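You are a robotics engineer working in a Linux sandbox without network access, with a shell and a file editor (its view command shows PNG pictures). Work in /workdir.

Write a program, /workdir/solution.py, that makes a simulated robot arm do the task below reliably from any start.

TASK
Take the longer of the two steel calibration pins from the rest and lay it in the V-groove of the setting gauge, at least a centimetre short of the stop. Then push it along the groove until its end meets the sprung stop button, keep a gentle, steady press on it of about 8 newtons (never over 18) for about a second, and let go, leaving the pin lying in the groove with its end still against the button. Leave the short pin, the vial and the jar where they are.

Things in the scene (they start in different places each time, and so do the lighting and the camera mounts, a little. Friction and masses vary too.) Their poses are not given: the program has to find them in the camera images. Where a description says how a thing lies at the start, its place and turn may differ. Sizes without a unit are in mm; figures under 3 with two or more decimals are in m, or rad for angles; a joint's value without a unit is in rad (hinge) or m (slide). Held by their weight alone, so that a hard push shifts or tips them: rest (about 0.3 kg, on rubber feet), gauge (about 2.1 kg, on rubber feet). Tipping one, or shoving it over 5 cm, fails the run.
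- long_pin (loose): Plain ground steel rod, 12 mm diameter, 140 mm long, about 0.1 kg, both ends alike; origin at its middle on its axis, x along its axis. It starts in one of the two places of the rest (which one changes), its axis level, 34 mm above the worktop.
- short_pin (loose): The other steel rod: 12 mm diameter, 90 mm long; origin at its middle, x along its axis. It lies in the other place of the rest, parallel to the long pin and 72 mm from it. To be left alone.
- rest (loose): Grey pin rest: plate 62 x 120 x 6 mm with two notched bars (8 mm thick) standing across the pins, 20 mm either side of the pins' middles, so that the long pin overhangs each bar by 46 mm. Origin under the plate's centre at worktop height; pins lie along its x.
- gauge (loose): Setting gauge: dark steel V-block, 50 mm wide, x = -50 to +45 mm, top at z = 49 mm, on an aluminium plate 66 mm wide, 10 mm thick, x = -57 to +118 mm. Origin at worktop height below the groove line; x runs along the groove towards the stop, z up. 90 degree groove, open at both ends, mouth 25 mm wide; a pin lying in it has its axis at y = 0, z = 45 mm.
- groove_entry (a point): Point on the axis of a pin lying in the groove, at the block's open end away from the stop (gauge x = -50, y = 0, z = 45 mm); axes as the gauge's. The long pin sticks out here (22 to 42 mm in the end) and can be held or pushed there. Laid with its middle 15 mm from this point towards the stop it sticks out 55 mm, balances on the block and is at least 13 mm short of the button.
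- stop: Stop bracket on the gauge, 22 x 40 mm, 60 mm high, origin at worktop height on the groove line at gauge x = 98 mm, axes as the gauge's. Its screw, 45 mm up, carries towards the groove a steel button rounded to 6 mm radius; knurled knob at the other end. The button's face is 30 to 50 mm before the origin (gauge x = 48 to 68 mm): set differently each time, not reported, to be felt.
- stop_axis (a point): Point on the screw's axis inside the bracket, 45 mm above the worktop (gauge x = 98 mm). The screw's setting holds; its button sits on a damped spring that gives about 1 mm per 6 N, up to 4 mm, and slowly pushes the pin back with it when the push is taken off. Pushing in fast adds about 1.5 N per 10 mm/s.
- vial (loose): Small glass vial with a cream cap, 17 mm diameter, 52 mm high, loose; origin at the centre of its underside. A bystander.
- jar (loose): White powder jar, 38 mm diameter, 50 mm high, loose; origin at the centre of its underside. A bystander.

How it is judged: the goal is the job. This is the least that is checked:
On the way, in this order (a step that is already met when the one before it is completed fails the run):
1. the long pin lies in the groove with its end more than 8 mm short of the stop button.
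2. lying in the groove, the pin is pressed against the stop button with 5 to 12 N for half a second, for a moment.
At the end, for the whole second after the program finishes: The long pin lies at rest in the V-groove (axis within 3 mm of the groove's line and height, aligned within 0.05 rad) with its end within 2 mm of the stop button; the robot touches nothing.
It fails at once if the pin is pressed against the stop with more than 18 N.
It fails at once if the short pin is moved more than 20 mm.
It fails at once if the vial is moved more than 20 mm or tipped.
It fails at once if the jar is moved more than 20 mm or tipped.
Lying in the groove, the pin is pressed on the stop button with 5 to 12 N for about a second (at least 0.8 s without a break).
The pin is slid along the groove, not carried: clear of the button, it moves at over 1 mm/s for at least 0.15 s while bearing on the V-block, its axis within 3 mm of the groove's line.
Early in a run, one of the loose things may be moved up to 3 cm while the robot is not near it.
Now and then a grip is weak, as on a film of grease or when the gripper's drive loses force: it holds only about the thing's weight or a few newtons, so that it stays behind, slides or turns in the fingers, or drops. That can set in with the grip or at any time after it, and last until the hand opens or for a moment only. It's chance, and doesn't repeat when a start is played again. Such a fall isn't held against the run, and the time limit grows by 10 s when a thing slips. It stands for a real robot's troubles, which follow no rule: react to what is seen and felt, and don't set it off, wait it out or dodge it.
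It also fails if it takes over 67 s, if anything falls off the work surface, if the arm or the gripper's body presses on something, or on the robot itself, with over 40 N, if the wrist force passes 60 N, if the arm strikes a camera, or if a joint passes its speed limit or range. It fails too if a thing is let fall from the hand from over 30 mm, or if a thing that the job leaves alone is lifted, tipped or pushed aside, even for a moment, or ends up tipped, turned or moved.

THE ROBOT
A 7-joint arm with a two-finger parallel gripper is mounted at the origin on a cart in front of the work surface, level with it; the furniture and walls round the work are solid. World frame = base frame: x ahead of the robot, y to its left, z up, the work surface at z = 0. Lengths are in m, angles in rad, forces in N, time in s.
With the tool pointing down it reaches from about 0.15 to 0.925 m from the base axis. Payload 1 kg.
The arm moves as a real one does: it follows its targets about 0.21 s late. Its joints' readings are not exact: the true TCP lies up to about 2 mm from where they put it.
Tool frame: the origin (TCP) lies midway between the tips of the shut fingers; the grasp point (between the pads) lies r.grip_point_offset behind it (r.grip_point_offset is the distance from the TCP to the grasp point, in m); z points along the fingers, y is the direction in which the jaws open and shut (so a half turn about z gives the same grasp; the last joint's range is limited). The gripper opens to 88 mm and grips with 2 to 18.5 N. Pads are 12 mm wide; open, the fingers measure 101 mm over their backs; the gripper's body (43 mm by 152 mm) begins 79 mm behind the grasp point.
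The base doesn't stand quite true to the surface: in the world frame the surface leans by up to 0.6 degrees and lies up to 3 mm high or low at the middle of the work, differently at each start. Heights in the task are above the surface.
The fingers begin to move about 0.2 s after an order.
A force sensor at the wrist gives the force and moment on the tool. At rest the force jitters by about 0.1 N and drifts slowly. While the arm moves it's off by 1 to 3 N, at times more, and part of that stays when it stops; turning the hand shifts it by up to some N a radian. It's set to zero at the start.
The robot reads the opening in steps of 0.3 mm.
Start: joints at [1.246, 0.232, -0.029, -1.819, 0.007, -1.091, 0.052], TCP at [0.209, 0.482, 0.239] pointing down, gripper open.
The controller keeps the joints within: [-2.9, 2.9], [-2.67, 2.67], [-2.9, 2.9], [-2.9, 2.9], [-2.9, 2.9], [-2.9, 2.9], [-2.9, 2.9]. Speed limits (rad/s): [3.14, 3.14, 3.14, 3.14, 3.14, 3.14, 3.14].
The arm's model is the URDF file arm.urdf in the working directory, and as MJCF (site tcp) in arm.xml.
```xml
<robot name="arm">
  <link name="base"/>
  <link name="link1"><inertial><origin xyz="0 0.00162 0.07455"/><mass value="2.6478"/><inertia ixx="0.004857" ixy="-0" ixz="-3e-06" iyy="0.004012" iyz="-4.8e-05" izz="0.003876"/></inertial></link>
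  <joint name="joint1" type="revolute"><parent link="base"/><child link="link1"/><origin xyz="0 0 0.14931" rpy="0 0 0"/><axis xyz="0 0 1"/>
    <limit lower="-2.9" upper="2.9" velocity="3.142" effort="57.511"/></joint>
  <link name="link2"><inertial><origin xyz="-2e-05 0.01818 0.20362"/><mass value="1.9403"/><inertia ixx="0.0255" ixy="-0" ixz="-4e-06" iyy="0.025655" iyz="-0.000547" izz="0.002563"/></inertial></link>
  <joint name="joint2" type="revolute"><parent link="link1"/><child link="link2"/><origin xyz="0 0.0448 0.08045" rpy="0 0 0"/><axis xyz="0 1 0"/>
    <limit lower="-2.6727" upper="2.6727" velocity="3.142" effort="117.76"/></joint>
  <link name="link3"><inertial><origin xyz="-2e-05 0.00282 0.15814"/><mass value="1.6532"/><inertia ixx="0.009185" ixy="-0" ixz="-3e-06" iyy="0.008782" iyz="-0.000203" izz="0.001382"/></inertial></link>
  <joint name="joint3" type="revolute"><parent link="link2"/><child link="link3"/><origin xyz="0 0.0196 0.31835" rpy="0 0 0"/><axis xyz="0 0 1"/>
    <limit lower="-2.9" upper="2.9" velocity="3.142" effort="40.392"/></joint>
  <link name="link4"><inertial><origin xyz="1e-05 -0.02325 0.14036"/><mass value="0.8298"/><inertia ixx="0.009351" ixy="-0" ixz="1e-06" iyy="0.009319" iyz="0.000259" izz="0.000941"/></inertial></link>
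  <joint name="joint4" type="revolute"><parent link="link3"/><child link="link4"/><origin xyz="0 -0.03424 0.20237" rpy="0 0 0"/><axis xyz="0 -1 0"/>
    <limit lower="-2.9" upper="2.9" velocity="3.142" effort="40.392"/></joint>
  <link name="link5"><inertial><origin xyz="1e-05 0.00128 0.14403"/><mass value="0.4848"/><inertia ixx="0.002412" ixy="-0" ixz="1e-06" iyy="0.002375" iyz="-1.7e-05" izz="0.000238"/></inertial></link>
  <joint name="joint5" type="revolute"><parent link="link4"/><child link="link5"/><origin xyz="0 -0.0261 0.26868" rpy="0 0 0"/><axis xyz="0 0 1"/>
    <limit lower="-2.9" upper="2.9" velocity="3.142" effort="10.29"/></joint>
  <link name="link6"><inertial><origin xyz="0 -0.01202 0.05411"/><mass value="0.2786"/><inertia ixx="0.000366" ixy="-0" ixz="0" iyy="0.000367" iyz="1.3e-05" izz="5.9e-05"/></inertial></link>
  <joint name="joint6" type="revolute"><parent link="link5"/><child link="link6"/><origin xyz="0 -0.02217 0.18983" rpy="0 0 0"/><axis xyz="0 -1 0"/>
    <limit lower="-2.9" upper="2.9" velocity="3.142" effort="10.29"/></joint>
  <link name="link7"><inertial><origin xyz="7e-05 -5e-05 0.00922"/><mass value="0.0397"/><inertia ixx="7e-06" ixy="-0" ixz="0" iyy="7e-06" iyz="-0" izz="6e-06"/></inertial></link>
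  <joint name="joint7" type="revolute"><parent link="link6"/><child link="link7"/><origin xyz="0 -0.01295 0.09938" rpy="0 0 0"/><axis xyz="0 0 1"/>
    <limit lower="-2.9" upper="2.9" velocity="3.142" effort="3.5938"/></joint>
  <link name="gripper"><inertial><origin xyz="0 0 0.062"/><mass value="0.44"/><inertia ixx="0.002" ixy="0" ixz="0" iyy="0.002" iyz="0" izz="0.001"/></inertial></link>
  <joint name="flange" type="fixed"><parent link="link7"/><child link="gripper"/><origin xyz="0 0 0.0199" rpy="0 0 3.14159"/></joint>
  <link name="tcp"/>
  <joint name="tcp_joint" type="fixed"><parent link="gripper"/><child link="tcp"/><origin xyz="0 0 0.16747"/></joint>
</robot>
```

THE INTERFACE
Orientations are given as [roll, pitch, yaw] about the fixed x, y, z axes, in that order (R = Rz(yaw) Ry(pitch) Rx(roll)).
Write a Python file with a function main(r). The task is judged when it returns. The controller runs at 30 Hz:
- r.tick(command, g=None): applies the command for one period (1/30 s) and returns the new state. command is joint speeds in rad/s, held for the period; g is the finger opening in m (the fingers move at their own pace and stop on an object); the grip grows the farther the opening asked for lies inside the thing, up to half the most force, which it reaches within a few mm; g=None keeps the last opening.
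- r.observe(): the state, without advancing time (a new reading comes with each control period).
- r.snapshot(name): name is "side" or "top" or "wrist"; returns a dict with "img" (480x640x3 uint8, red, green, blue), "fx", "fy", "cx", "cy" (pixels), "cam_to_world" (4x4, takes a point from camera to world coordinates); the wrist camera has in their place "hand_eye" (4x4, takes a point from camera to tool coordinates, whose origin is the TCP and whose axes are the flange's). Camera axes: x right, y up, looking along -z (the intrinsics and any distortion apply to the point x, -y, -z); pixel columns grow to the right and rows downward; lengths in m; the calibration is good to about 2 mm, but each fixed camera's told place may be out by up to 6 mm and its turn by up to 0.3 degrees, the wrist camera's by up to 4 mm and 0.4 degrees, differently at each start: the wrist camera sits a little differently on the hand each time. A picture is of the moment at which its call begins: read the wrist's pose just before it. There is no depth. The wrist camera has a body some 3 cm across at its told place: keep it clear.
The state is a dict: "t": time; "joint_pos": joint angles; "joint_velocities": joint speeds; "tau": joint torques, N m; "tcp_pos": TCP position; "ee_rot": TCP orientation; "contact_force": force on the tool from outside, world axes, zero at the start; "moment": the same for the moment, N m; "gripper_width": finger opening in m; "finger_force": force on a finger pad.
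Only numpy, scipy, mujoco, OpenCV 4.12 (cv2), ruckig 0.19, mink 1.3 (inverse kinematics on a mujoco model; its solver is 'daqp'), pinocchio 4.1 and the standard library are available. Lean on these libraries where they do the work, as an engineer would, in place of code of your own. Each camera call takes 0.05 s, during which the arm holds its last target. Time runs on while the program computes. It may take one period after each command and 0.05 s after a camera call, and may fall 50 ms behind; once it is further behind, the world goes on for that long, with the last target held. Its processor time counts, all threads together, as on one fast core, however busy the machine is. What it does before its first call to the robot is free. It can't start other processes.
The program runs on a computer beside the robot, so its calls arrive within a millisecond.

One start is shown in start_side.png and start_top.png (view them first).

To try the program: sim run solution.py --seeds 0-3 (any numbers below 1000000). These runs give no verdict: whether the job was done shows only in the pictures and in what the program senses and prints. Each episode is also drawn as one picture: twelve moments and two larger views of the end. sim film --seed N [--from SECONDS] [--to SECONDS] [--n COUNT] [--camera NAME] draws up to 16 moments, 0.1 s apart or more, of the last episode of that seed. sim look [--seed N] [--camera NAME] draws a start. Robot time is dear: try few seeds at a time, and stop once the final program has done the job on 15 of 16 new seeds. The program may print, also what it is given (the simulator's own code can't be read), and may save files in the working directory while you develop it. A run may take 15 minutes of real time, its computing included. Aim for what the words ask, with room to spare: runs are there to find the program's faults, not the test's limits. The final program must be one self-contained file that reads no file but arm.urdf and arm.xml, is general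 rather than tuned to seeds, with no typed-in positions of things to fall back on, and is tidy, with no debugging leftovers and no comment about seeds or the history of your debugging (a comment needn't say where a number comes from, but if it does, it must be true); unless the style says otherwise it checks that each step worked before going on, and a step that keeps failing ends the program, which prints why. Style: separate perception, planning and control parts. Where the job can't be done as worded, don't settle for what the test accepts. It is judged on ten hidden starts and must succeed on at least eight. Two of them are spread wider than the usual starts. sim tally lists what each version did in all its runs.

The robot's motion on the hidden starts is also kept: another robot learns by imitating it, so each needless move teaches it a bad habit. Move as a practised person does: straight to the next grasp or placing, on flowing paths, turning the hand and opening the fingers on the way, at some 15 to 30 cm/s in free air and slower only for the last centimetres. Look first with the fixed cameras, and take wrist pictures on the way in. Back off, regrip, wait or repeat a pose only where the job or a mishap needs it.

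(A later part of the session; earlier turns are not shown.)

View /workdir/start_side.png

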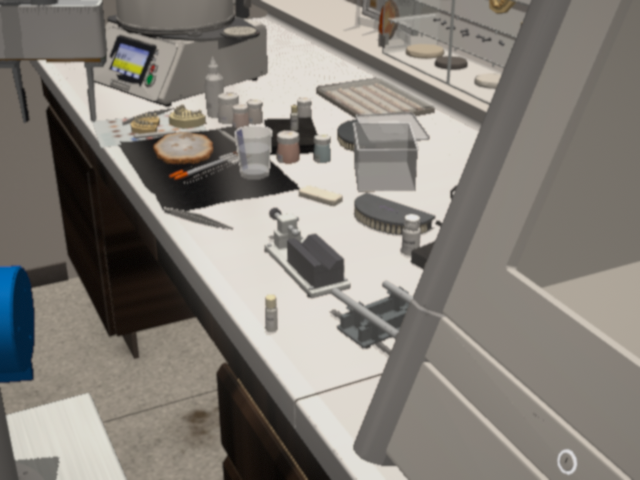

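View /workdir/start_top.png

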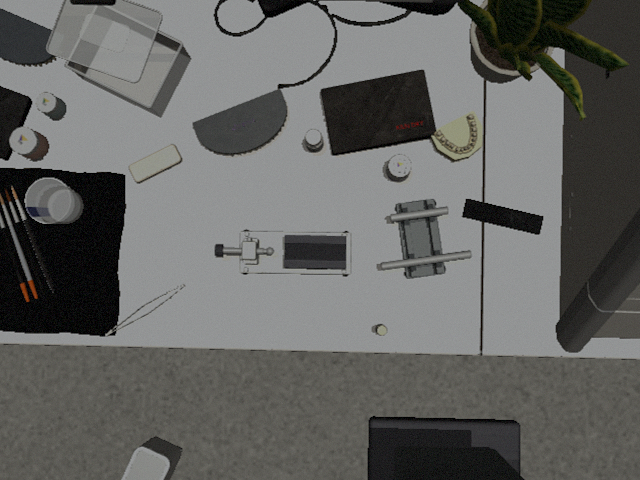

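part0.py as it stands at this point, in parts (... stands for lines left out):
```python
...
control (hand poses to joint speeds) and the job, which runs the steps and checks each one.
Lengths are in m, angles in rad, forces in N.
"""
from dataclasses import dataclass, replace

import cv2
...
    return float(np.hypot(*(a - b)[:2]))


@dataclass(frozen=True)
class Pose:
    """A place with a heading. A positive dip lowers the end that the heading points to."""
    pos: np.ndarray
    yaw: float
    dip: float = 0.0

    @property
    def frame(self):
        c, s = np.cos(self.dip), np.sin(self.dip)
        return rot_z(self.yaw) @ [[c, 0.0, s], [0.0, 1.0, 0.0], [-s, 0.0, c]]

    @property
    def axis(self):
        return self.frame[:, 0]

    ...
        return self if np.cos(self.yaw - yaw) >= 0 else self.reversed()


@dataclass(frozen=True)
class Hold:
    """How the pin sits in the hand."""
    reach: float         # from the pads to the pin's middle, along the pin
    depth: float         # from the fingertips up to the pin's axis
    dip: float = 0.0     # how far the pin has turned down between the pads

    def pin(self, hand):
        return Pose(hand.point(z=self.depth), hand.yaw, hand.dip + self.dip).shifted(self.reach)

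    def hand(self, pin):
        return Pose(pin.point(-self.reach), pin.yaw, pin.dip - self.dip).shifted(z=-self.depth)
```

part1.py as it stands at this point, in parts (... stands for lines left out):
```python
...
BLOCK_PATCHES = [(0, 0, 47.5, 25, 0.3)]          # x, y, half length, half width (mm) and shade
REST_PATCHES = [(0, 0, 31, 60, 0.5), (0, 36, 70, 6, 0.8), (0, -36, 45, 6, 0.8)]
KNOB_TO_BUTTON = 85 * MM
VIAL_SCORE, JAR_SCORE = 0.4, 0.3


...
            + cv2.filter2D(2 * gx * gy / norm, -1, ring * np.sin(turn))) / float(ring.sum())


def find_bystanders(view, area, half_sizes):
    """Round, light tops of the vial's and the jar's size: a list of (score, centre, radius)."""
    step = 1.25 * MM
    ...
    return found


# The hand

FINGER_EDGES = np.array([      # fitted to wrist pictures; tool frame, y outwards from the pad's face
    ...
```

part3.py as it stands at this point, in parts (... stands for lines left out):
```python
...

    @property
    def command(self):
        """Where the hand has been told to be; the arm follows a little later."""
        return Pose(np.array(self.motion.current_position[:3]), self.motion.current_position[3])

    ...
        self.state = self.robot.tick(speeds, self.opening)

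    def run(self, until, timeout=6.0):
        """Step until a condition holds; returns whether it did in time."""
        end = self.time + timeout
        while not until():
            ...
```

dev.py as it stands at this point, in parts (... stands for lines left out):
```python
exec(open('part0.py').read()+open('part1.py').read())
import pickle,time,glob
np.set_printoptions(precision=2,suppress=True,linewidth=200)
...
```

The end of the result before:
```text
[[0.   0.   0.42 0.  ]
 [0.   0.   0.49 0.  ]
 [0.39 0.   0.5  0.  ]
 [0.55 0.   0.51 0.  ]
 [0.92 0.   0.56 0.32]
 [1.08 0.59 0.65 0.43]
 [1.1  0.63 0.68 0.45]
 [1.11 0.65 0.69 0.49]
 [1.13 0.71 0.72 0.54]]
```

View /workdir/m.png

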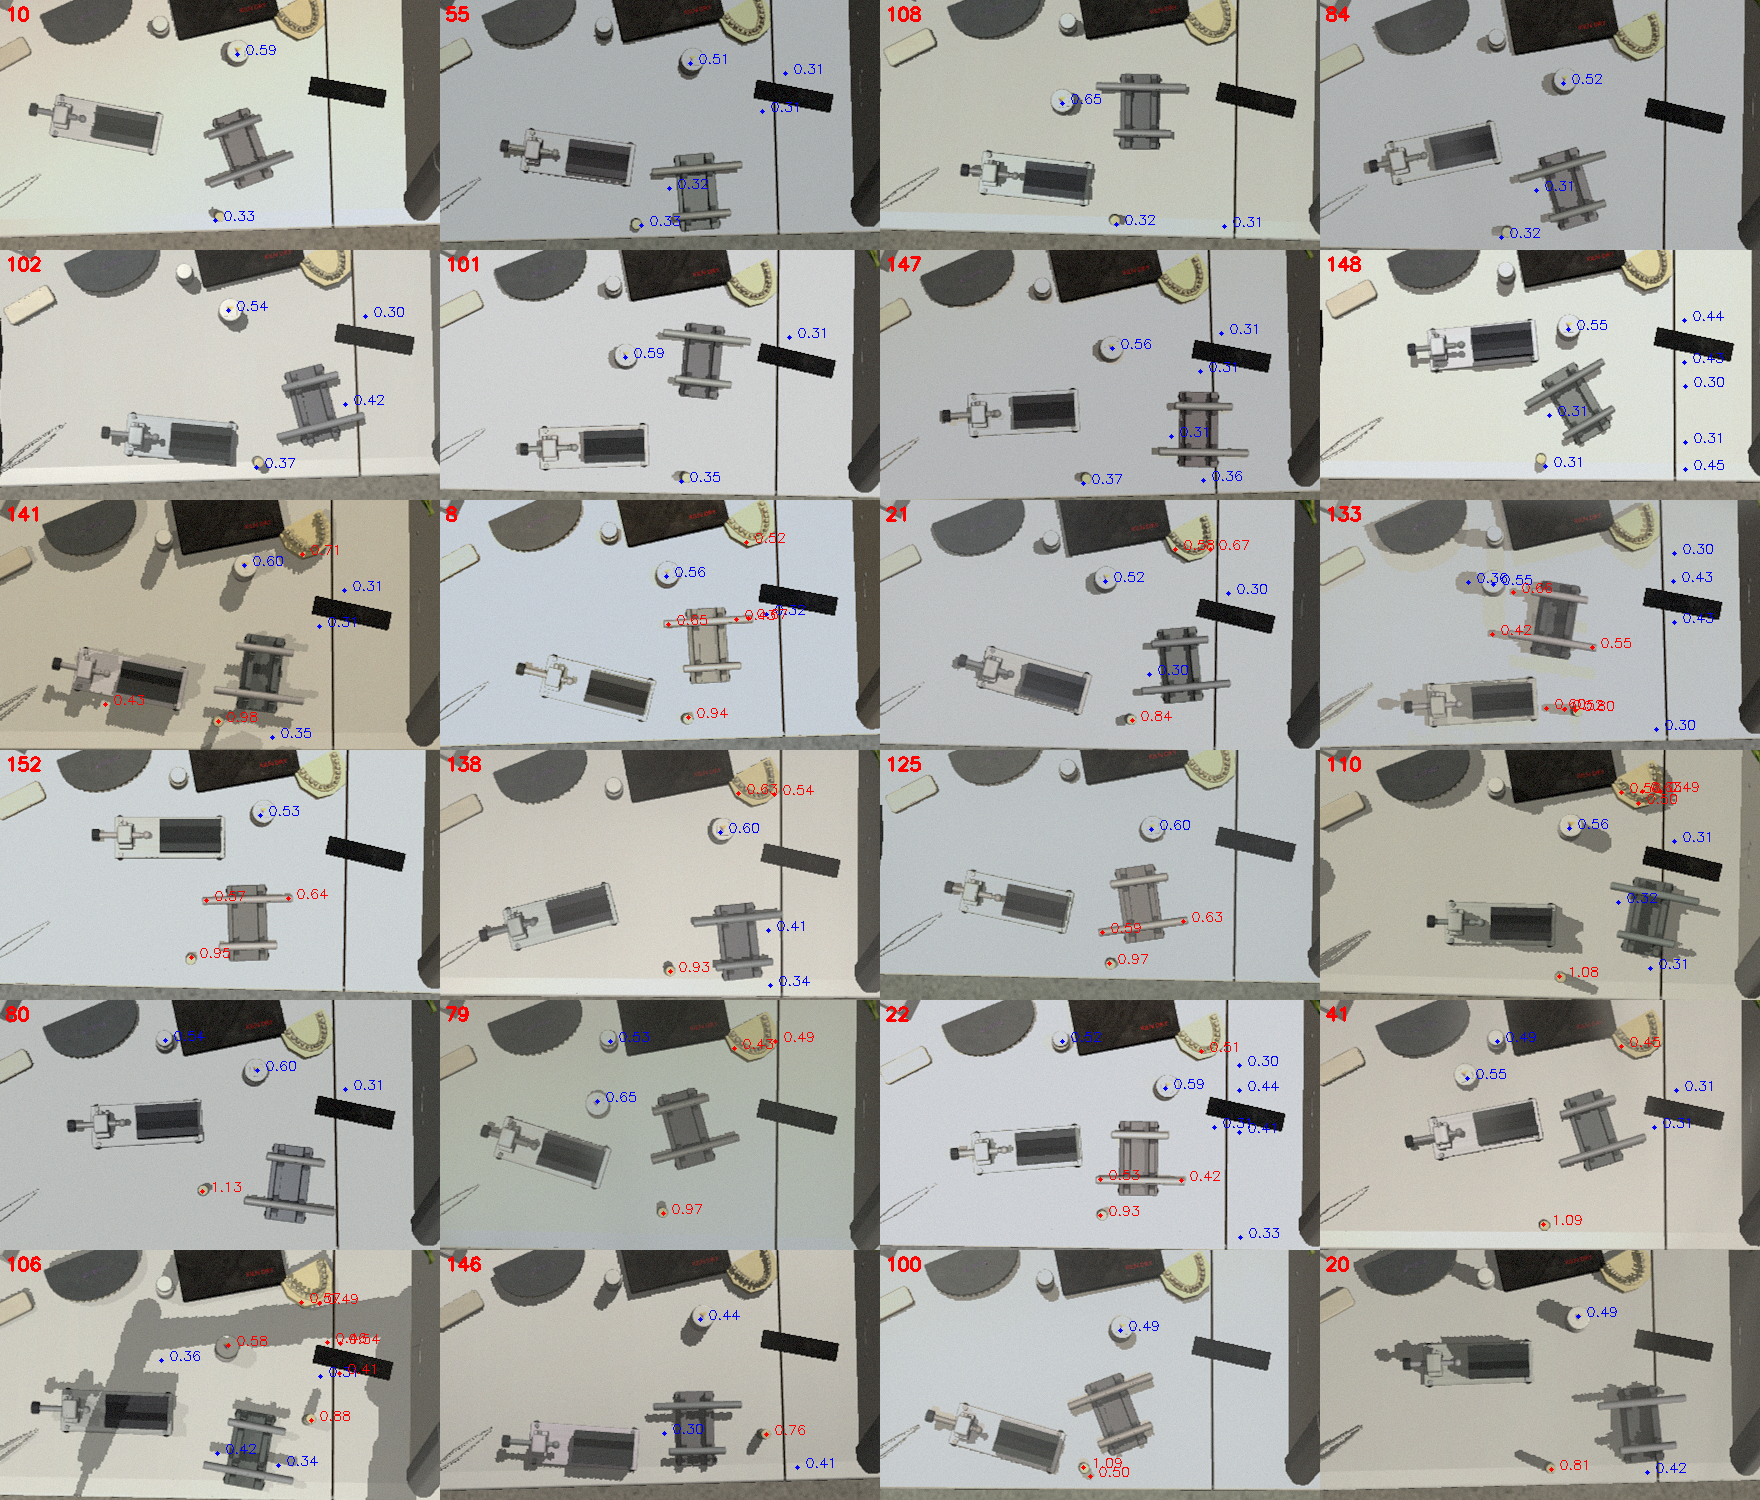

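```bash
cd /workdir; python3 - <<'E'
s=open('part0.py').read()
s+='''@dataclass(frozen=True)
class Solid:
    """An upright box with rounded corners; its pose is the middle of its top."""
    pose: Pose
    half_sizes: tuple = (0.0, 0.0)
    radius: float = 0.0

    def distance(self, points):
        """Level distance of points from its side, negative inside."""
        outside = np.abs(self.pose.local(points)[..., :2]) - self.half_sizes
        return np.linalg.norm(np.maximum(outside, 0), axis=-1) + np.minimum(outside.max(axis=-1), 0) - self.radius


'''
open('part0.py','w').write(s)
s=open('part1.py').read()
a=s.index('def find_bystanders');b=s.index('# The hand')
s=s[:a]+'''def find_bystanders(view, area, half_sizes, known):
    """Solids for round, light tops of the vial's or the jar's size that are no part of known solids."""
    step = 1.25 * MM
    area = area.at_height(VIAL_HEIGHT)
    colour = view.plan(area, half_sizes, step, view.rgb).astype(np.float32)
    colour /= np.median(colour[::8, ::8], axis=(0, 1)).astype(np.float32)
    gray = cv2.cvtColor(colour, cv2.COLOR_RGB2GRAY)
    cream = cv2.blur(colour[..., 0] - colour[..., 2], (7, 7))
    cream = np.clip(4 * cv2.morphologyEx(cream, cv2.MORPH_TOPHAT, np.ones((15, 15), np.uint8)), 0, 0.4)
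    found = []
    for radius, rim, bonus, least in ((JAR_RADIUS, JAR_LID_RADIUS, 0.0, 0.46), (VIAL_RADIUS, VIAL_CAP_RADIUS, cream, 0.5)):
        cells = round(radius / step)
        inside = cv2.blur(gray, (cells + 1, cells + 1))
        shade = inside / cv2.dilate(inside, np.ones((2 * cells, 2 * cells), np.uint8))
        scores = ring_scores(150 * gray, rim / step) + bonus - np.clip(0.85 - shade, 0, 1)
        while (best := best_cell(scores, area, step))[0] > least:
            free = all(solid.distance(best[1].pos) > radius / 2 for solid in known + found)
            if free:
                found.append(Solid(best[1], radius=radius))
            cv2.circle(scores, cv2.minMaxLoc(scores)[3], round(60 * MM / step) if free else 3, -1, -1)
    return found


def bare_share(view, points):
    """For each row of points on the worktop, the share that looks like its bare, light surface."""
    level = np.median(view.plan(*WORK_AREA, 10 * MM))
    return (cv2.remap(view.gray, view.project(points).astype(np.float32), None, cv2.INTER_LINEAR) > 0.72 * level).mean(axis=1)


'''+s[b:]
s=s.replace("VIAL_SCORE, JAR_SCORE = 0.4, 0.3","VIAL_CAP_RADIUS, JAR_LID_RADIUS = 8 * MM, 18.5 * MM")
open('part1.py','w').write(s)
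E
cat > part2.py <<'E'
# ---------------------------------------------------------------------------------------------
# Planning
# ---------------------------------------------------------------------------------------------

GRIP_DEPTH, REGRIP_DEPTH, PUSH_DEPTH = 8 * MM, 6 * MM, 3.5 * MM    # fingertips below the pin's axis
SHORTEST_REACH = 33 * MM      # the pads just miss the rest's bar; farther out the pin turns in them more easily
WIDE, NARROW = 30 * MM, 21 * MM                                    # openings for coming down and for letting go
USUAL_GAP, LEAST_GAP = 15 * MM, 11.5 * MM                          # from the laid pin to the button
BLOCK_MARGIN = 4 * MM                                              # from the fingers to the V-block
MAX_WRIST_TURN = 2.6


def box(pose, x_range, y, half_width, top, radius=0.0):
    """A solid from sizes in mm in the frame of a thing."""
    middle = pose.shifted(np.mean(x_range) * MM, y * MM, top * MM)
    return Solid(middle, (np.ptp(x_range) / 2 * MM, half_width * MM), radius * MM)


def gauge_solids(gauge):
    """Plate, V-block, bracket and screw."""
    return [box(gauge, (-57, 118), 0, 33, 13), box(gauge, (-50, 45), 0, 25, 49),
            box(gauge, (87, 109), 0, 20, 60), box(gauge, (57, 155), 0, 0, 54, 9)]


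def rest_solids(rest):
    """Plate, bars, notches, and the short pin with its crest."""
    solids = [box(rest, (-31, 31), 0, 60, 9), box(rest, (-39, 39), -36, 0, 37, 6), box(rest, (-42, 42), -36, 0, 40, 3)]
    for bar in ((-24, -16), (16, 24)):
        solids += [box(rest, bar, 0, 60, 25), box(rest, bar, 36, 14, 37), box(rest, bar, -36, 14, 37)]
    return solids


def clearance(solids, points):
    """Least level distance, over the last list of points, to the solids that stand higher than them."""
    gaps = [np.where(points[..., 2] < s.pose.pos[2] + 0.5 * MM, s.distance(points), np.inf) for s in solids]
    return np.min(gaps + [np.full(points.shape[:-1], 0.1)], axis=0).min(axis=-1)


def grid_points(xs, ys, zs=(0.0,)):
    return np.array([(x, y, z) for x in xs for y in ys for z in zs])


def finger_points(opening, back=0.0):
    """The fingertips' footprint in the hand's frame, swept back by a distance."""
    ys = np.linspace(min(opening / 2, PIN_RADIUS), opening / 2 + FINGER_THICKNESS, 4)
    return grid_points(np.linspace(-PAD_HALF_WIDTH - back, PAD_HALF_WIDTH, 3 + round(back / 4 / MM)), [*ys, *-ys])


PIN_UNDERSIDE = np.array([(x, PIN_RADIUS * np.sin(a), -PIN_RADIUS * np.cos(a))
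                          for x in np.linspace(-PIN_LENGTH / 2, PIN_LENGTH / 2, 36) for a in np.linspace(-1.5, 1.5, 7)])


def pin_in_groove(gauge, front):
    """Pose of a pin that lies in the groove with its front end at a gauge x."""
    return gauge.shifted(front - PIN_LENGTH / 2, 0, GROOVE_Z)


def front_in_groove(gauge, pin):
    """Gauge x of the front end of a pin that lies balanced in the groove, otherwise None."""
    x, y, z = gauge.local(pin.pos)
    aligned = abs(np.sin(pin.yaw - gauge.yaw)) < 0.04 and abs(pin.dip) < 0.08
    return x + PIN_LENGTH / 2 if aligned and abs(y) < 3 * MM and abs(z - GROOVE_Z) < 6 * MM and x > ENTRY_X else None


def reach_for(front):
    """The shortest reach that keeps the fingers off the V-block with the pin's front end at a gauge x."""
    return front - PIN_LENGTH / 2 - ENTRY_X + PAD_HALF_WIDTH + BLOCK_MARGIN


def plan_lay(gauge, button, solids):
    """Gauge x at which to lay the pin's front end: farther in if something stands behind the entry."""
    usual = min(button - USUAL_GAP, SHORTEST_REACH - reach_for(0.0) - 2 * MM)
    for front in np.linspace(usual, button - LEAST_GAP, 16):
        room = clearance(solids, pin_in_groove(gauge, front).world(PIN_UNDERSIDE))
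        if room > 4 * MM:
            break
    if room < 0:
        raise Failure("a thing that must be left alone stands where the pin would have to lie")
    return front


def plan_grasp(pin, least_reach, heading, surface, solids):
    """Which way round to take the pin, and how: the pin's pose seen that way, the hold and the opening."""
    options = []
    for way in (pin, pin.reversed()):
        if abs(wrap(way.yaw - np.arctan2(way.pos[1], way.pos[0]))) > MAX_WRIST_TURN:
            continue
        for reach in np.arange(least_reach, 63 * MM, 2 * MM):
            height = way.point(-reach)[2] - surface - PAD_HALF_WIDTH * abs(np.sin(way.dip))
            hold = Hold(reach, float(np.clip(height - 0.5 * MM, 5 * MM, GRIP_DEPTH)))
            for opening in (WIDE, NARROW):
                room = clearance(solids, hold.hand(way).world(finger_points(opening)))
                cost = (reach + 10 * MM * abs(wrap(way.yaw - heading)) + 10 * max(0.0, 2.5 * MM - room)
                        + 0.1 * (WIDE - opening))
                options.append((cost, room, way, hold, opening))
    _, room, *grasp = min(options, key=lambda option: option[0])
    if room < -2 * MM:
        raise Failure("there is no room for the fingers beside the pin")
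    return grasp


def plan_push(gauge, front, button, solids):
    """How to push the laid pin: with shut fingers on its end if there is room, else gripping it.

    Returns the hold and whether the pin is gripped.
    """
    pin = pin_in_groove(gauge, front)
    behind = Hold(PIN_LENGTH / 2 + PAD_HALF_WIDTH, PUSH_DEPTH)
    if clearance(solids, behind.hand(pin).shifted(30 * MM).world(finger_points(NARROW, 34 * MM))) > 3 * MM:
        return behind, False
    return Hold(reach_for(button + 4 * MM), REGRIP_DEPTH), True


def plan_landing(hand, hold, surface, solids, bystanders, bare):
    """The nearest free place on the worktop for a pin that hangs askew in the hand: a hand pose."""
    shape = np.vstack([grid_points(hold.reach + np.linspace(-0.5, 0.5, 12) * PIN_LENGTH, [0.0]),
                       grid_points([0.0], [-16 * MM, 16 * MM])])
    steps = np.arange(-0.12, 0.121, 0.012)
    moves, turns = grid_points(steps, steps), np.arange(-0.9, 0.91, 0.3)
    base = np.array([*hand.pos[:2], surface])
    now = base + shape @ rot_z(hand.yaw).T
    places = np.concatenate([base + moves[:, None] + shape @ rot_z(hand.yaw + turn).T for turn in turns])
    crowding = np.maximum(0, 16 * MM - clearance(solids + bystanders, places))
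    for share in (0.33, 0.67):
        on_the_way = now + share * (places - now)
        crowding += np.maximum(0, 12 * MM - clearance(bystanders, on_the_way))
        crowding += 0.1 * np.maximum(0, 6 * MM - clearance(solids, on_the_way[:, 8:12]))
    cost = np.linalg.norm(places - now, axis=-1).max(axis=1) + 20 * crowding + 0.2 * (1 - bare(places))
    turn, move = divmod(int(cost.argmin()), len(moves))
    return Pose(base + moves[move], hand.yaw + turns[turn])


E
cat > part3.py <<'E'
# ---------------------------------------------------------------------------------------------
# Control
# ---------------------------------------------------------------------------------------------

PERIOD = 1 / 30
POINTING_DOWN = np.diag([1.0, -1.0, -1.0])
SENSOR_TO_TCP = 167.5 * MM
MAX_TURN_SPEED, MAX_JOINT_SPEED = 1.3, 2.4
MAX_ACCELERATION, MAX_JERK = [0.8] * 3 + [4.0] * 2, [8.0] * 3 + [40.0] * 2
MAX_FORCE = 25.0


class Arm:
    """Moves the hand on smooth paths whose goal may change at any time, and takes the pictures."""

    def __init__(self, robot):
        model = mujoco.MjModel.from_xml_path("arm.xml")
        self.joints = mink.Configuration(model)
        self.hand_task = mink.FrameTask("tcp", "site", position_cost=1.0, orientation_cost=0.3)
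        self.posture_task = mink.PostureTask(model, cost=1e-3)
        speeds = {model.joint(i).name: MAX_JOINT_SPEED for i in range(model.njnt)}
        self.limits = [mink.ConfigurationLimit(model, min_distance_from_limits=0.05), mink.VelocityLimit(model, speeds)]
        self.generator = ruckig.Ruckig(5, PERIOD)
        self.motion, self.sample = ruckig.InputParameter(5), ruckig.OutputParameter(5)
        self.motion.max_acceleration, self.motion.max_jerk = MAX_ACCELERATION, MAX_JERK

        self.robot, self.state = robot, robot.observe()
        self.recent = deque([self.state], maxlen=3)
        self.joints.update(self.state["joint_pos"])
        self.posture_task.set_target(self.state["joint_pos"])
        self.motion.current_position = [*self.hand.pos, self.hand.yaw, self.hand.dip]
        self.opening = None
        self.goal, self.sent = self.hand, True
        self.go(self.hand, 0.1)

    @property
    def hand(self):
        """Where the hand is; upright with no dip when the fingers point down."""
        _, dip, yaw = self.state["ee_rot"]
        return Pose(np.array(self.state["tcp_pos"]), yaw, dip)

    @property
    def command(self):
        """Where the hand has been told to be; the arm follows a little later."""
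        *pos, yaw, dip = self.motion.current_position
        return Pose(np.array(pos), yaw, dip)

    @property
    def force(self):
        return np.mean([state["contact_force"] for state in self.recent], axis=0)

    @property
    def moment(self):
        return np.mean([state["moment"] for state in self.recent], axis=0)

    @property
    def width(self):
        return self.state["gripper_width"]

    @property
    def time(self):
        return self.state["t"]

    def left(self):
        return float(np.linalg.norm(self.hand.pos - self.goal.pos))

    def left_level(self):
        return level_distance(self.hand.pos, self.goal.pos)

    def go(self, goal, speed, vertical_speed=None):
        """Head for a goal on a straight line or, given vertical_speed, with the height at its own pace."""
        way = np.abs(goal.pos - self.command.pos) * [1, 1, vertical_speed is None]
        speeds = speed * np.maximum(way / (np.linalg.norm(way) + 1e-9), 0.3)
        timing = [ruckig.Synchronization.Time] * 5
        if vertical_speed:
            speeds[2], timing[2] = vertical_speed, ruckig.Synchronization.No
        bearing = np.arctan2(goal.pos[1], goal.pos[0])     # the last joint is mid-range when the yaw equals it
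        self.motion.per_dof_synchronization = timing
        self.motion.max_velocity = [*speeds, MAX_TURN_SPEED, MAX_TURN_SPEED]
        self.motion.target_position = [*goal.pos, bearing + wrap(goal.yaw - bearing), goal.dip]
        self.goal, self.sent = goal, False

    def step(self, periods=1):
        """Send one command, which covers that many periods of the path."""
        for _ in range(periods):
            self.sent = self.generator.update(self.motion, self.sample) == ruckig.Result.Finished
            self.sample.pass_to_input(self.motion)
        target = self.command
        rotation = mink.SO3.from_matrix(target.frame @ POINTING_DOWN)
        self.hand_task.set_target(mink.SE3.from_rotation_and_translation(rotation, target.pos))
        speeds = mink.solve_ik(self.joints, [self.hand_task, self.posture_task], PERIOD, "daqp", 1e-6, limits=self.limits)
        self.joints.integrate_inplace(speeds, PERIOD)
        self.state = self.robot.tick(speeds, self.opening)
        self.recent.append(self.state)
        if np.linalg.norm(self.force) > MAX_FORCE:
            raise Failure("the hand ran into something")

    def run(self, until, timeout=6.0):
        """Step until a condition holds; returns whether it did in time."""
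        end = self.time + timeout
        while not until():
            if self.time >= end:
                return False
            self.step()
        return True

    def wait(self, duration):
        self.run(lambda: False, duration)

    def move(self, goal, speed, within=2.5 * MM):
        self.go(goal, speed)
        if not self.run(lambda: self.left() < within):
            raise Failure("the arm does not get to where it is sent")

    def lower(self, goal, speed, force, within=2.5 * MM):
        """Go down to a goal, but stop where the hand is if it meets a force; returns whether it did."""
        before = self.force[2]
        self.go(goal, speed)
        self.run(lambda: self.force[2] - before > force or self.left() < within, 3.0)
        met = self.force[2] - before > force
        if met:
            self.go(self.command.at_height(self.hand.pos[2]), 0.1)
        return met

    def snapshot(self, camera):
        """A picture and the tool's pose at that moment. The path runs ahead first, as the call holds it up."""
        self.step(periods=2)
        tool = np.eye(4)
        tool[:3, :3] = Rotation.from_euler("xyz", self.state["ee_rot"]).as_matrix()
        tool[:3, 3] = self.state["tcp_pos"]
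        return self.robot.snapshot(camera), tool


E
cat > part4.py <<'E'
# ---------------------------------------------------------------------------------------------
# The job
# ---------------------------------------------------------------------------------------------

FREE_SPEED, CARRY_SPEED, NEAR_SPEED = 0.28, 0.2, 0.1
SEAT_SPEED, SLIDE_SPEED = 10 * MM, 14 * MM
CARRY_HEIGHT, HOVER_HEIGHT, LOOK_HEIGHT = 71 * MM, 60 * MM, 140 * MM    # of the pin's axis; of the fingertips
PRESS_FORCE, PRESS_TOLERANCE, PRESS_TIME = 8.2, 1.2, 1.0
PRESS_GAIN = 1.4 * MM         # hand speed per newton of force error
SEAT_FORCE = 2.3              # the pin's weight passing to the block, and a little more
GOOD_FIT = 0.45
TURNED_DIP = 0.11
MAX_TRIES = 5


class Job:
    """What is known of the scene, and the steps. Poses are as the arm and its wrist camera find them."""

    def __init__(self, robot):
        self.arm = Arm(robot)
        self.hand_eye = self.first_top = None
        self.top_error = np.zeros(3)       # from the top camera's world to the arm's
        self.gauge = self.rest = self.pin = self.hold = self.button = None
        self.gauge_from_top, self.bystanders = None, []
        self.surface = 0.0
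        self.untouched, self.laid = True, False

    def run(self):
        self.survey()
        for _ in range(MAX_TRIES):
            try:
                if self.pin is None:
                    self.find_pin_again()
                if not self.ready_to_push():
                    self.pick()
                    self.carry()
                    self.lay()
                self.push()
                return
            except Mishap as mishap:
                print(f"{self.arm.time:.1f} s: {mishap}")
        raise Failure(f"still not done after {MAX_TRIES} tries")

    # Looking

    def top_view(self):
        shot, _ = self.arm.snapshot("top")
        return View(shot, shot["cam_to_world"])

    def wrist_view(self):
        shot, tool = self.arm.snapshot("wrist")
        return View(shot, tool @ self.hand_eye)

    def others(self):
        """The solids besides the gauge and the long pin."""
        return rest_solids(self.rest) + self.standing()

    def standing(self):
        return [replace(solid, pose=solid.pose.moved(self.top_error)) for solid in self.bystanders]

    def survey(self):
        quality, self.hand_eye = calibrate_wrist_camera(self.arm.snapshot("wrist")[0], self.arm.width)
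        if quality < GOOD_FIT:
            raise Failure("the wrist camera does not see the fingers")
        self.first_top = view = self.top_view()
        quality, self.gauge_from_top = survey_gauge(view)
        if quality < GOOD_FIT:
            raise Failure("the gauge is not to be seen")
        quality, self.rest = survey_rest(view, self.gauge_from_top)
        if quality < GOOD_FIT:
            raise Failure("the rest with its two pins is not to be seen")
        self.pin = self.rest.shifted(0, REST_PIN_Y, REST_PIN_Z)
        self.read_top_view(view)

    def read_top_view(self, view):
        """Bring the gauge, its button and the bystanders up to date, as far as the hand leaves them in sight."""
        quality, gauge = find_gauge(view, self.gauge_from_top, 40 * MM, 0.21, 0.1 * MM)
        if quality > GOOD_FIT:
            self.gauge_from_top = gauge
            clearness, button = find_knob(view, gauge)
            if self.button is None:
                self.button = float(np.clip(button, BUTTON_NEAREST, BUTTON_FARTHEST)) if clearness > 0.6 else BUTTON_NEAREST
        self.gauge = self.gauge_from_top.moved(self.top_error)
        rest, pin = self.rest.moved(-self.top_error), self.pin.moved(-self.top_error)
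        known = gauge_solids(self.gauge_from_top) + rest_solids(rest) + [box(pin, (-70, 70), 0, 6, 6)]
        area = Pose((self.gauge_from_top.point(ENTRY_X) + rest.pos) / 2, 0.0)
        seen = find_bystanders(view, area, (0.17, 0.17), known)
        self.bystanders = seen + [old for old in self.bystanders if not any(
            new.radius == old.radius and level_distance(new.pose.pos, old.pose.pos) < 40 * MM for new in seen)]

    def note_pin(self, pin):
        """Take in a wrist sighting of the pin; as long as it is untouched it also places the rest."""
        if self.untouched:
            way = pin.facing(self.rest.yaw)
            self.rest = Pose(way.pos, way.yaw).shifted(0, -REST_PIN_Y, -REST_PIN_Z)
            self.surface = self.rest.pos[2]
        self.pin = pin

    def note_gauge(self, view, reach, turn):
        """Look for the gauge in a wrist picture; returns how far it is from where it was thought, or None."""
        quality, gauge = find_gauge(view, self.gauge, reach, turn)
        if quality < GOOD_FIT:
            return None
        change, self.gauge = level_distance(gauge.pos, self.gauge.pos), gauge
        if level_distance(gauge.pos, self.gauge_from_top.pos) < 15 * MM:
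            self.top_error = gauge.pos - self.gauge_from_top.pos
        return change

    def find_pin_again(self):
        """Look down from above the hand, then from higher up over the whole working area."""
        arm = self.arm
        arm.opening = WIDE
        arm.move(arm.command.at_height(max(arm.command.pos[2], self.surface + HOVER_HEIGHT)), NEAR_SPEED, 15 * MM)
        here = Pose(arm.command.pos, arm.command.yaw)
        middle = Pose((self.gauge.pos + self.rest.pos) / 2, self.gauge.yaw).shifted(-0.03)
        for place, height, reach in ((here, LOOK_HEIGHT, 0.11), (middle, 2 * LOOK_HEIGHT, 0.2)):
            arm.move(place.at_height(self.surface + height), CARRY_SPEED, 4 * MM)
            view = self.wrist_view()
            self.note_gauge(view, 15 * MM, 0.06)
            quality, pin = find_lost_pin(view, place.shifted(0.035).at_height(self.surface).pos, reach)
            if quality > LOST_PIN_FIT:
                self.pin = pin if abs(pin.dip) > 0.06 else fit_pin(view, replace(pin, dip=0.0), 4 * MM, 0.002)[1]
                return
        raise Failure("the long pin is not to be found")

    def ready_to_push(self):
        front = front_in_groove(self.gauge, self.pin)
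        self.laid = front is not None and (self.laid or self.button - front > LEAST_GAP - 1 * MM)
        return self.laid

    # Moving

    def beside(self, goal):
        """Whether the open fingers can get to a hand pose just by moving along the pin."""
        offset = goal.local(self.arm.hand.pos)
        return abs(offset[1]) < 4 * MM and abs(offset[2]) < 9 * MM and abs(wrap(goal.yaw - self.arm.hand.yaw)) < 0.1

    def swoop(self, goal):
        """Head for a point above a hand pose, to come in from above as the level move ends."""
        arm = self.arm
        hover = goal.at_height(max(goal.pos[2] + 30 * MM, self.surface + HOVER_HEIGHT))
        if arm.command.pos[2] < hover.pos[2] - 5 * MM:
            arm.move(arm.command.at_height(hover.pos[2]), 0.15, 20 * MM)
        duration = level_distance(arm.command.pos, hover.pos) / FREE_SPEED + 0.85
        arm.go(hover, FREE_SPEED, max(abs(arm.command.pos[2] - hover.pos[2]) / duration, 0.06))

    def grip(self):
        arm = self.arm
        arm.run(lambda: arm.state["finger_force"] > 7 or arm.width < PIN_RADIUS, 1.0)
        arm.wait(2 * PERIOD)
        if not self.holding():
            self.let_go()
            self.pin = None
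            raise Mishap("the fingers did not close on the pin")

    def holding(self):
        return abs(self.arm.width - 2 * PIN_RADIUS) < 3 * MM

    def let_go(self):
        self.arm.opening = NARROW
        self.arm.run(lambda: self.arm.width > 2 * PIN_RADIUS + 4 * MM, 1.0)

    # The steps

    def least_reach(self):
        return max(SHORTEST_REACH, reach_for(plan_lay(self.gauge, self.button, self.others())))

    def plan_pick(self):
        """The hand pose for the grasp."""
        solids = gauge_solids(self.gauge) + self.others()
        self.pin, self.hold, self.arm.opening = plan_grasp(self.pin, self.least_reach(), self.gauge.yaw, self.surface, solids)
        return self.hold.hand(self.pin)

    def pick(self):
        """Grip the pin, after two pictures on the way in have agreed on where it lies."""
        arm = self.arm
        grasp, from_top = self.plan_pick(), self.pin.pos
        if not self.beside(grasp):
            sighting = None
            for within in (45 * MM, 10 * MM, 4 * MM, 3 * MM, 3 * MM):
                self.swoop(grasp)
                arm.run(lambda: arm.left_level() < within and abs(wrap(arm.hand.yaw - grasp.yaw)) < 0.25)
                quality, pin = find_pin(self.wrist_view(), self.pin, 40 * MM, 0.2, 0.05 if self.pin.dip else 0.002)
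                if quality > GOOD_FIT:
                    agreed = sighting is not None and level_distance(pin.pos, sighting.pos) < 2.5 * MM
                    sighting = pin
                    self.note_pin(pin)
                    grasp = self.plan_pick()
                    if agreed:
                        break
            else:
                self.pin = None
                raise Mishap("the pin is not where it was expected")
        if self.untouched and level_distance(self.pin.pos, from_top) < 14 * MM:
            self.top_error = self.pin.pos - from_top
        self.untouched = False
        self.descend(grasp)
        arm.opening = 0.0
        self.read_top_view(self.top_view())
        self.grip()
        if self.least_reach() > self.hold.reach + 2 * MM:
            self.let_go()
            raise Mishap("the room behind the groove now calls for a grip nearer the pin's end")

    def descend(self, goal):
        """Bring the open fingers down round the pin."""
        arm = self.arm
        if goal.pos[2] < self.surface + 5 * MM:
            arm.lower(goal.moved(5 * MM * UP), NEAR_SPEED, 4.0, 5 * MM)
            arm.lower(goal.moved(-2 * MM * UP), 2 * SEAT_SPEED, 1.5, 1 * MM)
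        elif not self.beside(goal):
            arm.go(goal, NEAR_SPEED, NEAR_SPEED)
            before = arm.force[2]
            arm.run(lambda: arm.left() < 5 * MM or arm.force[2] - before > 5.0, 3.0)
        else:
            arm.move(goal, NEAR_SPEED, 4 * MM)
        if arm.hand.pos[2] > goal.pos[2] + 5 * MM:
            self.pin = None
            raise Mishap("the fingers came down on something")

    def check_hold(self, start):
        """Take a wrist picture and see that the pin is still level in the hand; returns the picture."""
        arm = self.arm
        view = self.wrist_view()
        if not self.holding():
            arm.go(arm.hand, CARRY_SPEED)
            self.pin = None
            raise Mishap("the pin fell from the hand")
        quality, hold = find_held_pin(view, arm.hand, self.hold, (0.0, 0.1, 0.2, 0.35, 0.55))
        tip = self.gauge.local(hold.pin(arm.hand).point(PIN_LENGTH / 2))
        on_block = tip[0] > ENTRY_X + 5 * MM and abs(tip[1]) < BLOCK_HALF_WIDTH - 3 * MM and tip[2] > GROOVE_Z - 10 * MM
        if quality < HELD_PIN_FIT or (hold.dip > TURNED_DIP and not on_block) or hold.reach < self.least_reach() - 5 * MM:
            self.put_down(start)
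            raise Mishap("the pin slipped in the fingers")
        self.hold = replace(self.hold, reach=hold.reach, dip=min(hold.dip + 0.04, 0.0))
        return view

    def put_down(self, start):
        """Put a slipped pin back if the hand is still over its place, else on the nearest free worktop."""
        arm = self.arm
        if level_distance(arm.hand.pos, start.pos) < 12 * MM:
            place = start
        else:
            arm.move(arm.hand, CARRY_SPEED, 0.02)
            place = plan_landing(arm.hand, self.hold, self.surface, gauge_solids(self.gauge) + rest_solids(self.rest),
                                 self.standing(), lambda points: bare_share(self.first_top, points - self.top_error))
            arm.move(place.at_height(arm.command.pos[2]), NEAR_SPEED, 10 * MM)
        if not arm.lower(place.moved(4 * MM * UP), 0.08, 4.0, 4 * MM):
            arm.lower(place, 2 * SEAT_SPEED, 3.0, 1.5 * MM)
        self.let_go()
        arm.wait(0.2)
        expected = replace(self.hold, dip=0.0).pin(arm.hand)
        quality, pin = find_pin(self.wrist_view(), replace(expected, dip=place.dip), 25 * MM, 0.1)
        self.pin = pin if quality > LOST_PIN_FIT else None

    def lay_pose(self, height):
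        """The hand pose that has the pin a height above its place in the groove."""
        front = min(plan_lay(self.gauge, self.button, self.others()), self.hold.reach - reach_for(0.0) + 1.5 * MM)
        return self.hold.hand(pin_in_groove(self.gauge, front).moved(height * UP))

    def carry(self):
        """Take the pin to just above the groove, watching it, and find the gauge on the way in."""
        arm = self.arm
        start = arm.goal
        lifted = self.hold.hand(Pose(self.pin.point(-self.hold.reach), self.pin.yaw).shifted(self.hold.reach))
        arm.go(lifted.at_height(max(self.surface + CARRY_HEIGHT - self.hold.depth, start.pos[2] + 25 * MM)), 0.12)
        arm.run(lambda: arm.hand.pos[2] > start.pos[2] + 9 * MM)
        self.check_hold(start)
        arm.run(lambda: arm.command.pos[2] > arm.goal.pos[2] - 10 * MM)
        arm.go(self.lay_pose(CARRY_HEIGHT - GROOVE_Z), CARRY_SPEED, 0.12)
        while not arm.run(lambda: arm.left_level() < 50 * MM and abs(wrap(arm.hand.yaw - arm.goal.yaw)) < 0.25, 0.25):
            self.check_hold(start)
        seen = False
        for within in (14 * MM, 5 * MM, 3 * MM, 3 * MM, 3 * MM):
            change = self.note_gauge(self.check_hold(start), 35 * MM, 0.15)
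            if seen and change is not None and change < 2.5 * MM:
                return
            seen = seen or change is not None
            arm.go(self.lay_pose(17 * MM if seen else CARRY_HEIGHT - GROOVE_Z), 0.15, 0.04)
            arm.run(lambda: arm.left_level() < within, 1.0)
        self.put_down(start)
        raise Failure("the wrist camera does not find the gauge")

    def lay(self):
        """Lower the pin until the V-block bears it, and let go."""
        arm = self.arm
        arm.go(self.lay_pose(3 * MM), NEAR_SPEED, 0.05)
        arm.run(lambda: arm.command.pos[2] < arm.goal.pos[2] + 1 * MM)
        seated = arm.lower(self.lay_pose(-8 * MM), SEAT_SPEED, SEAT_FORCE, 1 * MM)
        self.pin = replace(self.hold, dip=-arm.hand.dip).pin(arm.hand)
        held = self.holding()
        self.let_go()
        if not (seated and held) or front_in_groove(self.gauge, self.pin) is None:
            self.pin = None
            raise Mishap("the pin did not come to bear in the groove")
        self.gauge = self.gauge.at_height(self.pin.pos[2] - GROOVE_Z)

    def measure_front(self):
        """Gauge x of the front end of the pin in the groove, with both taken from one wrist picture."""
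        view = self.wrist_view()
        block_quality, gauge = find_gauge(view, self.gauge, 6 * MM, 0.03, 2 * MM)
        quality, pin = find_pin(view, self.pin.facing(self.gauge.yaw), 25 * MM, 0.025)
        return front_in_groove(gauge, pin) if min(quality, block_quality) > 0.35 else None

    def push(self):
        """Slide the pin to the button, press, let go, and see that it stayed there."""
        arm = self.arm
        front = self.gauge.local(self.pin.pos)[0] + PIN_LENGTH / 2
        hold, gripped = plan_push(self.gauge, front, self.button, self.others())
        ready = hold.hand(pin_in_groove(self.gauge, front)).shifted(0.0 if gripped else -4 * MM)
        if self.beside(ready):
            arm.move(ready, 0.15, 8 * MM)
        else:
            arm.opening = NARROW
            self.swoop(ready)
            arm.run(lambda: arm.left_level() < 5 * MM)
            self.descend(ready)
        arm.opening = 0.0
        front = self.measure_front()
        if gripped:
            self.grip()
        else:
            arm.run(lambda: arm.width < 3 * MM, 0.6)
        if front is None or not (self.laid or self.button - front > LEAST_GAP - 2 * MM) or (not gripped and arm.width > 3 * MM):
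            self.let_go()
            self.pin = None
            raise Mishap("the pin does not lie in the groove as planned")
        self.laid, self.pin = True, pin_in_groove(self.gauge, front)

        pressed = self.press(hold, gripped)
        if gripped:
            self.let_go()
        if not pressed:
            self.let_go()
            front = self.measure_front()
            self.pin = None if front is None else pin_in_groove(self.gauge, front)
            raise Mishap("the press on the button did not build up or did not last")
        arm.move(arm.command.moved(60 * MM * UP), 0.15, 6 * MM)
        front = self.measure_front()
        if front is None or front < pressed - 3.5 * MM:
            self.pin = None if front is None else pin_in_groove(self.gauge, front)
            raise Mishap("the pin did not stay against the button")

    def press(self, hold, gripped):
        """Slide until the button is felt, hold the press and take it off again.

        Returns the gauge x of the pin's front end under the press, or None if there was no proper press.
        The push is read from the wrist's moment, which the arm's motion disturbs far less than its force.
        """
        arm, gauge = self.arm, self.gauge
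        side, unloaded = gauge.frame[:, 1], arm.moment

        def load():
            return (arm.moment - unloaded) @ side / (SENSOR_TO_TCP - hold.depth)

        def front():
            return gauge.local(hold.pin(arm.hand).pos)[0] + PIN_LENGTH / 2

        farthest = self.button + 5 * MM if gripped else BUTTON_FARTHEST + 7 * MM
        target, touched, steady_since, pressed = arm.goal, False, None, None
        deadline = arm.time + 9.0
        while front() < farthest and arm.time < deadline and load() < 13.0:
            error = PRESS_FORCE - load()
            touched = touched or load() > 2.0
            speed = PRESS_GAIN * error * (abs(error) > 0.3) if touched else SLIDE_SPEED
            target = target.shifted(speed * PERIOD)
            arm.go(target, 0.03)
            arm.step()
            if abs(error) > PRESS_TOLERANCE:
                steady_since = None
            elif steady_since is None:
                steady_since = arm.time
            elif arm.time - steady_since > PRESS_TIME:
                self.pin = pin_in_groove(gauge, front())
                pressed = self.measure_front()
                break

        # Gripping fingers stop short of no load, so as not to draw the pin off the button.
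        arm.go(arm.command.shifted(-12 * MM), SLIDE_SPEED if gripped else 2 * SLIDE_SPEED)
        arm.run(lambda: load() < (4.0 if gripped else 0.5), 1.5)
        if gripped:
            arm.go(arm.command, SLIDE_SPEED)
        else:
            arm.go(arm.command, NEAR_SPEED)
        return pressed if pressed and pressed > self.button - 5 * MM else None


def main(r):
    job = Job(r)
    try:
        job.run()
        print(f"{job.arm.time:.1f} s: done, the pin lies in the groove against the button")
    except Failure as failure:
        print(f"{job.arm.time:.1f} s: stopped, because {failure}")
E
sed -i 's/^from dataclasses/from collections import deque\nfrom dataclasses/' part0.py
sed -i 's/^GOOD_FIT = 0.45/GOOD_FIT, HELD_PIN_FIT, LOST_PIN_FIT = 0.45, 0.35, 0.55/' part4.py
cat > trace.py <<'E'
import time as _t
np.set_printoptions(precision=1,suppress=True)
def _fmt(x):
    if isinstance(x,Pose): return 'P(%s %.3f %.2f)'%(x.pos*1e3,x.yaw,x.dip)
    if isinstance(x,Hold): return 'H(%.1f %.1f %.3f)'%(x.reach*1e3,x.depth*1e3,x.dip)
    if isinstance(x,Solid): return 'S(%s %.0f)'%(x.pose.pos[:2]*1e3,x.radius*1e3)
    if isinstance(x,(tuple,list)): return ' '.join(map(_fmt,x))
    if isinstance(x,float): return '%.4f'%x
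    if isinstance(x,np.ndarray): return ''
    return str(x)
_depth=[0]
def _wrap(n,f):
    def g(*a,**k):
        t=_t.process_time();_depth[0]+=n[0]!='.'
        try: o=f(*a,**k)
        finally: _depth[0]-=n[0]!='.'
        if not _depth[0]: print('  %.2f %s %s [%dms]'%(_A[0].time,n,_fmt(o),(_t.process_time()-t)*1e3))
        return o
    return g
for _n in 'calibrate_wrist_camera find_pin find_gauge find_held_pin find_lost_pin find_bystanders plan_push plan_landing survey_rest'.split(): globals()[_n]=_wrap(_n,globals()[_n])
for _n in 'measure_front press pick lay'.split(): setattr(Job,_n,_wrap('.'+_n,getattr(Job,_n)))
_s=Job.survey
def _sv(self): _s(self); print('  button %.1f'%(self.button*1e3))
Job.survey=_sv
E
cat > build.sh <<'E'
cat part0.py part1.py part2.py part3.py part4.py > solution.py; cat solution.py trace.py $1 log.py > try.py
E
sed -i "s/part1.py').read())/part1.py').read()+open('part2.py').read())/" dev.py
sh build.sh; sim run try.py --seeds 3-4
```

```text
seed 3: ran (17.52 s, 0.33 s of it while the program computed)
  peaks (forces smoothed over 0.04 s; joint_speed as a share of its limit): {'wrist_N': 7.7, 'joint_speed': 0.19}
  printed:
      0.03 calibrate_wrist_camera 0.6796  [43ms]
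      0.12 find_gauge 0.8055 P([562.7 323.9   0. ] 1.619 0.00) [11ms]
      0.12 find_gauge 0.3142 P([714.2 432.9  -0. ] 1.975 0.00) [12ms]
      0.12 find_gauge 0.2497 P([583.1  -9.7  -0. ] 1.437 0.00) [11ms]
      0.12 find_gauge 0.4718 P([546.1 129.1   0. ] 3.088 0.00) [11ms]
      0.12 survey_rest 0.7034 P([540.1 127.7   0. ] 1.519 0.00) [231ms]
      0.12 find_gauge 0.8055 P([562.7 323.9   0. ] 1.620 0.00) [19ms]
      0.12 find_bystanders S([645.1 174.6] 19) S([696.4 292.1] 19) S([445.1 184.6] 8) S([720.1 163.3] 8) [40ms]
      button 49.0
      3.13 find_pin 0.7122 P([502.6 135.1  31.6] 1.509 0.00) [31ms]
      3.32 find_pin 0.8983 P([502.8 135.3  31.5] 1.509 0.01) [31ms]
      4.03 find_gauge 0.7707 P([583.7 315.7   0. ] 1.622 0.00) [12ms]
      4.03 find_bystanders S([644.4 174. ] 19) S([696.9 292.8] 19) S([449.4 185.3] 8) S([726.9 132.8] 8) S([461.9 109. ] 8) [27ms]
      4.42 .pick None [420ms]
      4.85 find_held_pin 0.7696 H(33.5 6.0 0.192) [44ms]
      6.60 find_pin 0.8787 P([503.1 136.3  31.6] 1.511 0.01) [24ms]
    6.6 s: the pin slipped in the fingers
      6.68 find_gauge 0.7661 P([583.6 315.7   0. ] 1.622 0.00) [11ms]
      6.68 find_bystanders S([650.6 170.3] 19) S([696.9 292.8] 19) S([449.4 185.3] 8) S([723.1 132.8] 8) S([461.9 109. ] 8) [28ms]
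      7.07 .pick None [115ms]
      7.50 find_held_pin 0.7692 H(33.9 6.7 0.045) [34ms]
      7.78 find_held_pin 0.7648 H(33.9 6.7 0.041) [35ms]
      8.07 find_held_pin 0.7704 H(33.5 6.9 0.018) [39ms]
      8.35 find_held_pin 0.7952 H(33.6 6.8 0.024) [32ms]
      8.60 find_held_pin 0.6944 H(33.6 6.8 0.023) [43ms]
      8.60 find_gauge 0.5858 P([582.5 321.9   1.6] 1.611 0.00) [11ms]
      8.85 find_held_pin 0.7901 H(35.1 6.6 0.098) [35ms]
      8.85 find_gauge 0.5573 P([583.1 321.8  -0.8] 1.613 0.00) [11ms]
      10.43 .lay None [67ms]
      10.43 plan_push H(76.0 3.5 0.000) False [1ms]
      11.10 find_gauge 0.5243 P([583.5 321.7  -0.9] 1.612 0.00) [3ms]
      11.10 find_pin 0.7643 P([585.1 284.3  44.2] 1.611 0.00) [24ms]
      11.10 .measure_front 0.0326 [41ms]
      14.68 find_gauge 0.5651 P([583.4 321.7  -1. ] 1.613 0.00) [12ms]
      14.68 find_pin 0.7792 P([584.3 302.3  42.7] 1.613 0.00) [27ms]
      14.68 .measure_front 0.0505 [50ms]
      15.37 .press 0.0505 [264ms]
      16.17 find_gauge 0.6267 P([583.1 321.8  -1.1] 1.612 0.00) [7ms]
      16.17 find_pin 0.8727 P([584.3 300.   39.1] 1.612 0.00) [23ms]
      16.17 .measure_front 0.0482 [41ms]
    16.2 s: done, the pin lies in the groove against the button
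    log runs/003_993.pkl
seed 4: ran (12.02 s, 0.68 s of it while the program computed)
  peaks (forces smoothed over 0.04 s; joint_speed as a share of its limit): {'wrist_N': 4.09, 'joint_speed': 0.42}
  printed:
      0.03 calibrate_wrist_camera 0.6758  [40ms]
      0.12 find_gauge 0.7923 P([569.7 311.7   0. ] 1.314 0.00) [7ms]
      0.12 find_gauge 0.3162 P([709.6 438.4  -0. ] 1.964 0.00) [8ms]
      0.12 find_gauge 0.2528 P([582.8  25.    0. ] 1.423 0.00) [3ms]
      0.12 find_gauge 0.4528 P([492.8 145.7  -0. ] 0.558 0.00) [3ms]
      0.12 survey_rest 0.6864 P([477.7 134.6   0. ] 5.258 -0.00) [131ms]
      0.12 find_gauge 0.7921 P([569.7 311.7   0. ] 1.313 0.00) [12ms]
      0.12 find_bystanders S([623.6 219. ] 19) S([412.4 229. ] 8) [28ms]
      button 59.0
      2.97 find_pin 0.7338 P([515.6 152.3  36.1] 2.129 0.00) [27ms]
      3.32 find_pin 0.7942 P([515.9 152.5  37.2] 2.130 -0.01) [40ms]
      4.03 find_gauge 0.7656 P([587.6 303.    0. ] 1.316 0.00) [15ms]
      4.03 find_bystanders S([624.  219.4] 19) S([691.5 299.4] 19) S([411.5 228.1] 8) S([679.   70.6] 8) S([549.  161.9] 8) S([510.2 104.4] 8) [27ms]
      4.42 .pick None [401ms]
      4.85 find_held_pin 0.6861 H(33.0 7.3 0.033) [56ms]
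      5.13 find_held_pin 0.7190 H(33.0 7.4 0.032) [51ms]
      5.42 find_held_pin 0.7202 H(33.0 7.3 0.034) [43ms]
      5.70 find_held_pin 0.7584 H(33.1 7.3 0.043) [36ms]
      5.82 find_held_pin 0.6977 H(34.0 7.2 0.086) [56ms]
      5.82 find_gauge 0.5833 P([591.8 302.1   3.1] 1.315 0.00) [15ms]
      6.00 find_held_pin 0.7756 H(37.7 8.7 0.222) [35ms]
      6.00 find_gauge 0.6106 P([592.  301.6   1.1] 1.314 0.00) [12ms]
      7.45 .lay None [64ms]
      7.45 plan_push H(76.0 3.5 0.000) False [1ms]
      8.12 find_gauge 0.5617 P([592.3 301.6   1.2] 1.314 0.00) [7ms]
      8.12 find_pin 0.8452 P([582.9 262.4  34.5] 1.319 0.00) [12ms]
      8.12 .measure_front None [26ms]
    8.8 s: the pin does not lie in the groove as planned
      10.17 find_gauge 0.7120 P([592.  301.9   1.3] 1.315 0.00) [8ms]
      10.17 find_lost_pin 0.9677 P([578.5 325.9  46. ] 1.317 0.06) [763ms]
    10.2 s: stopped, because there is no room for the fingers beside the pin
    log runs/002_888.pkl
seed 3 drawn, picture: /workdir/pics/film_7_3.png
seed 4 drawn, picture: /workdir/pics/film_7_4.png
2 run
```

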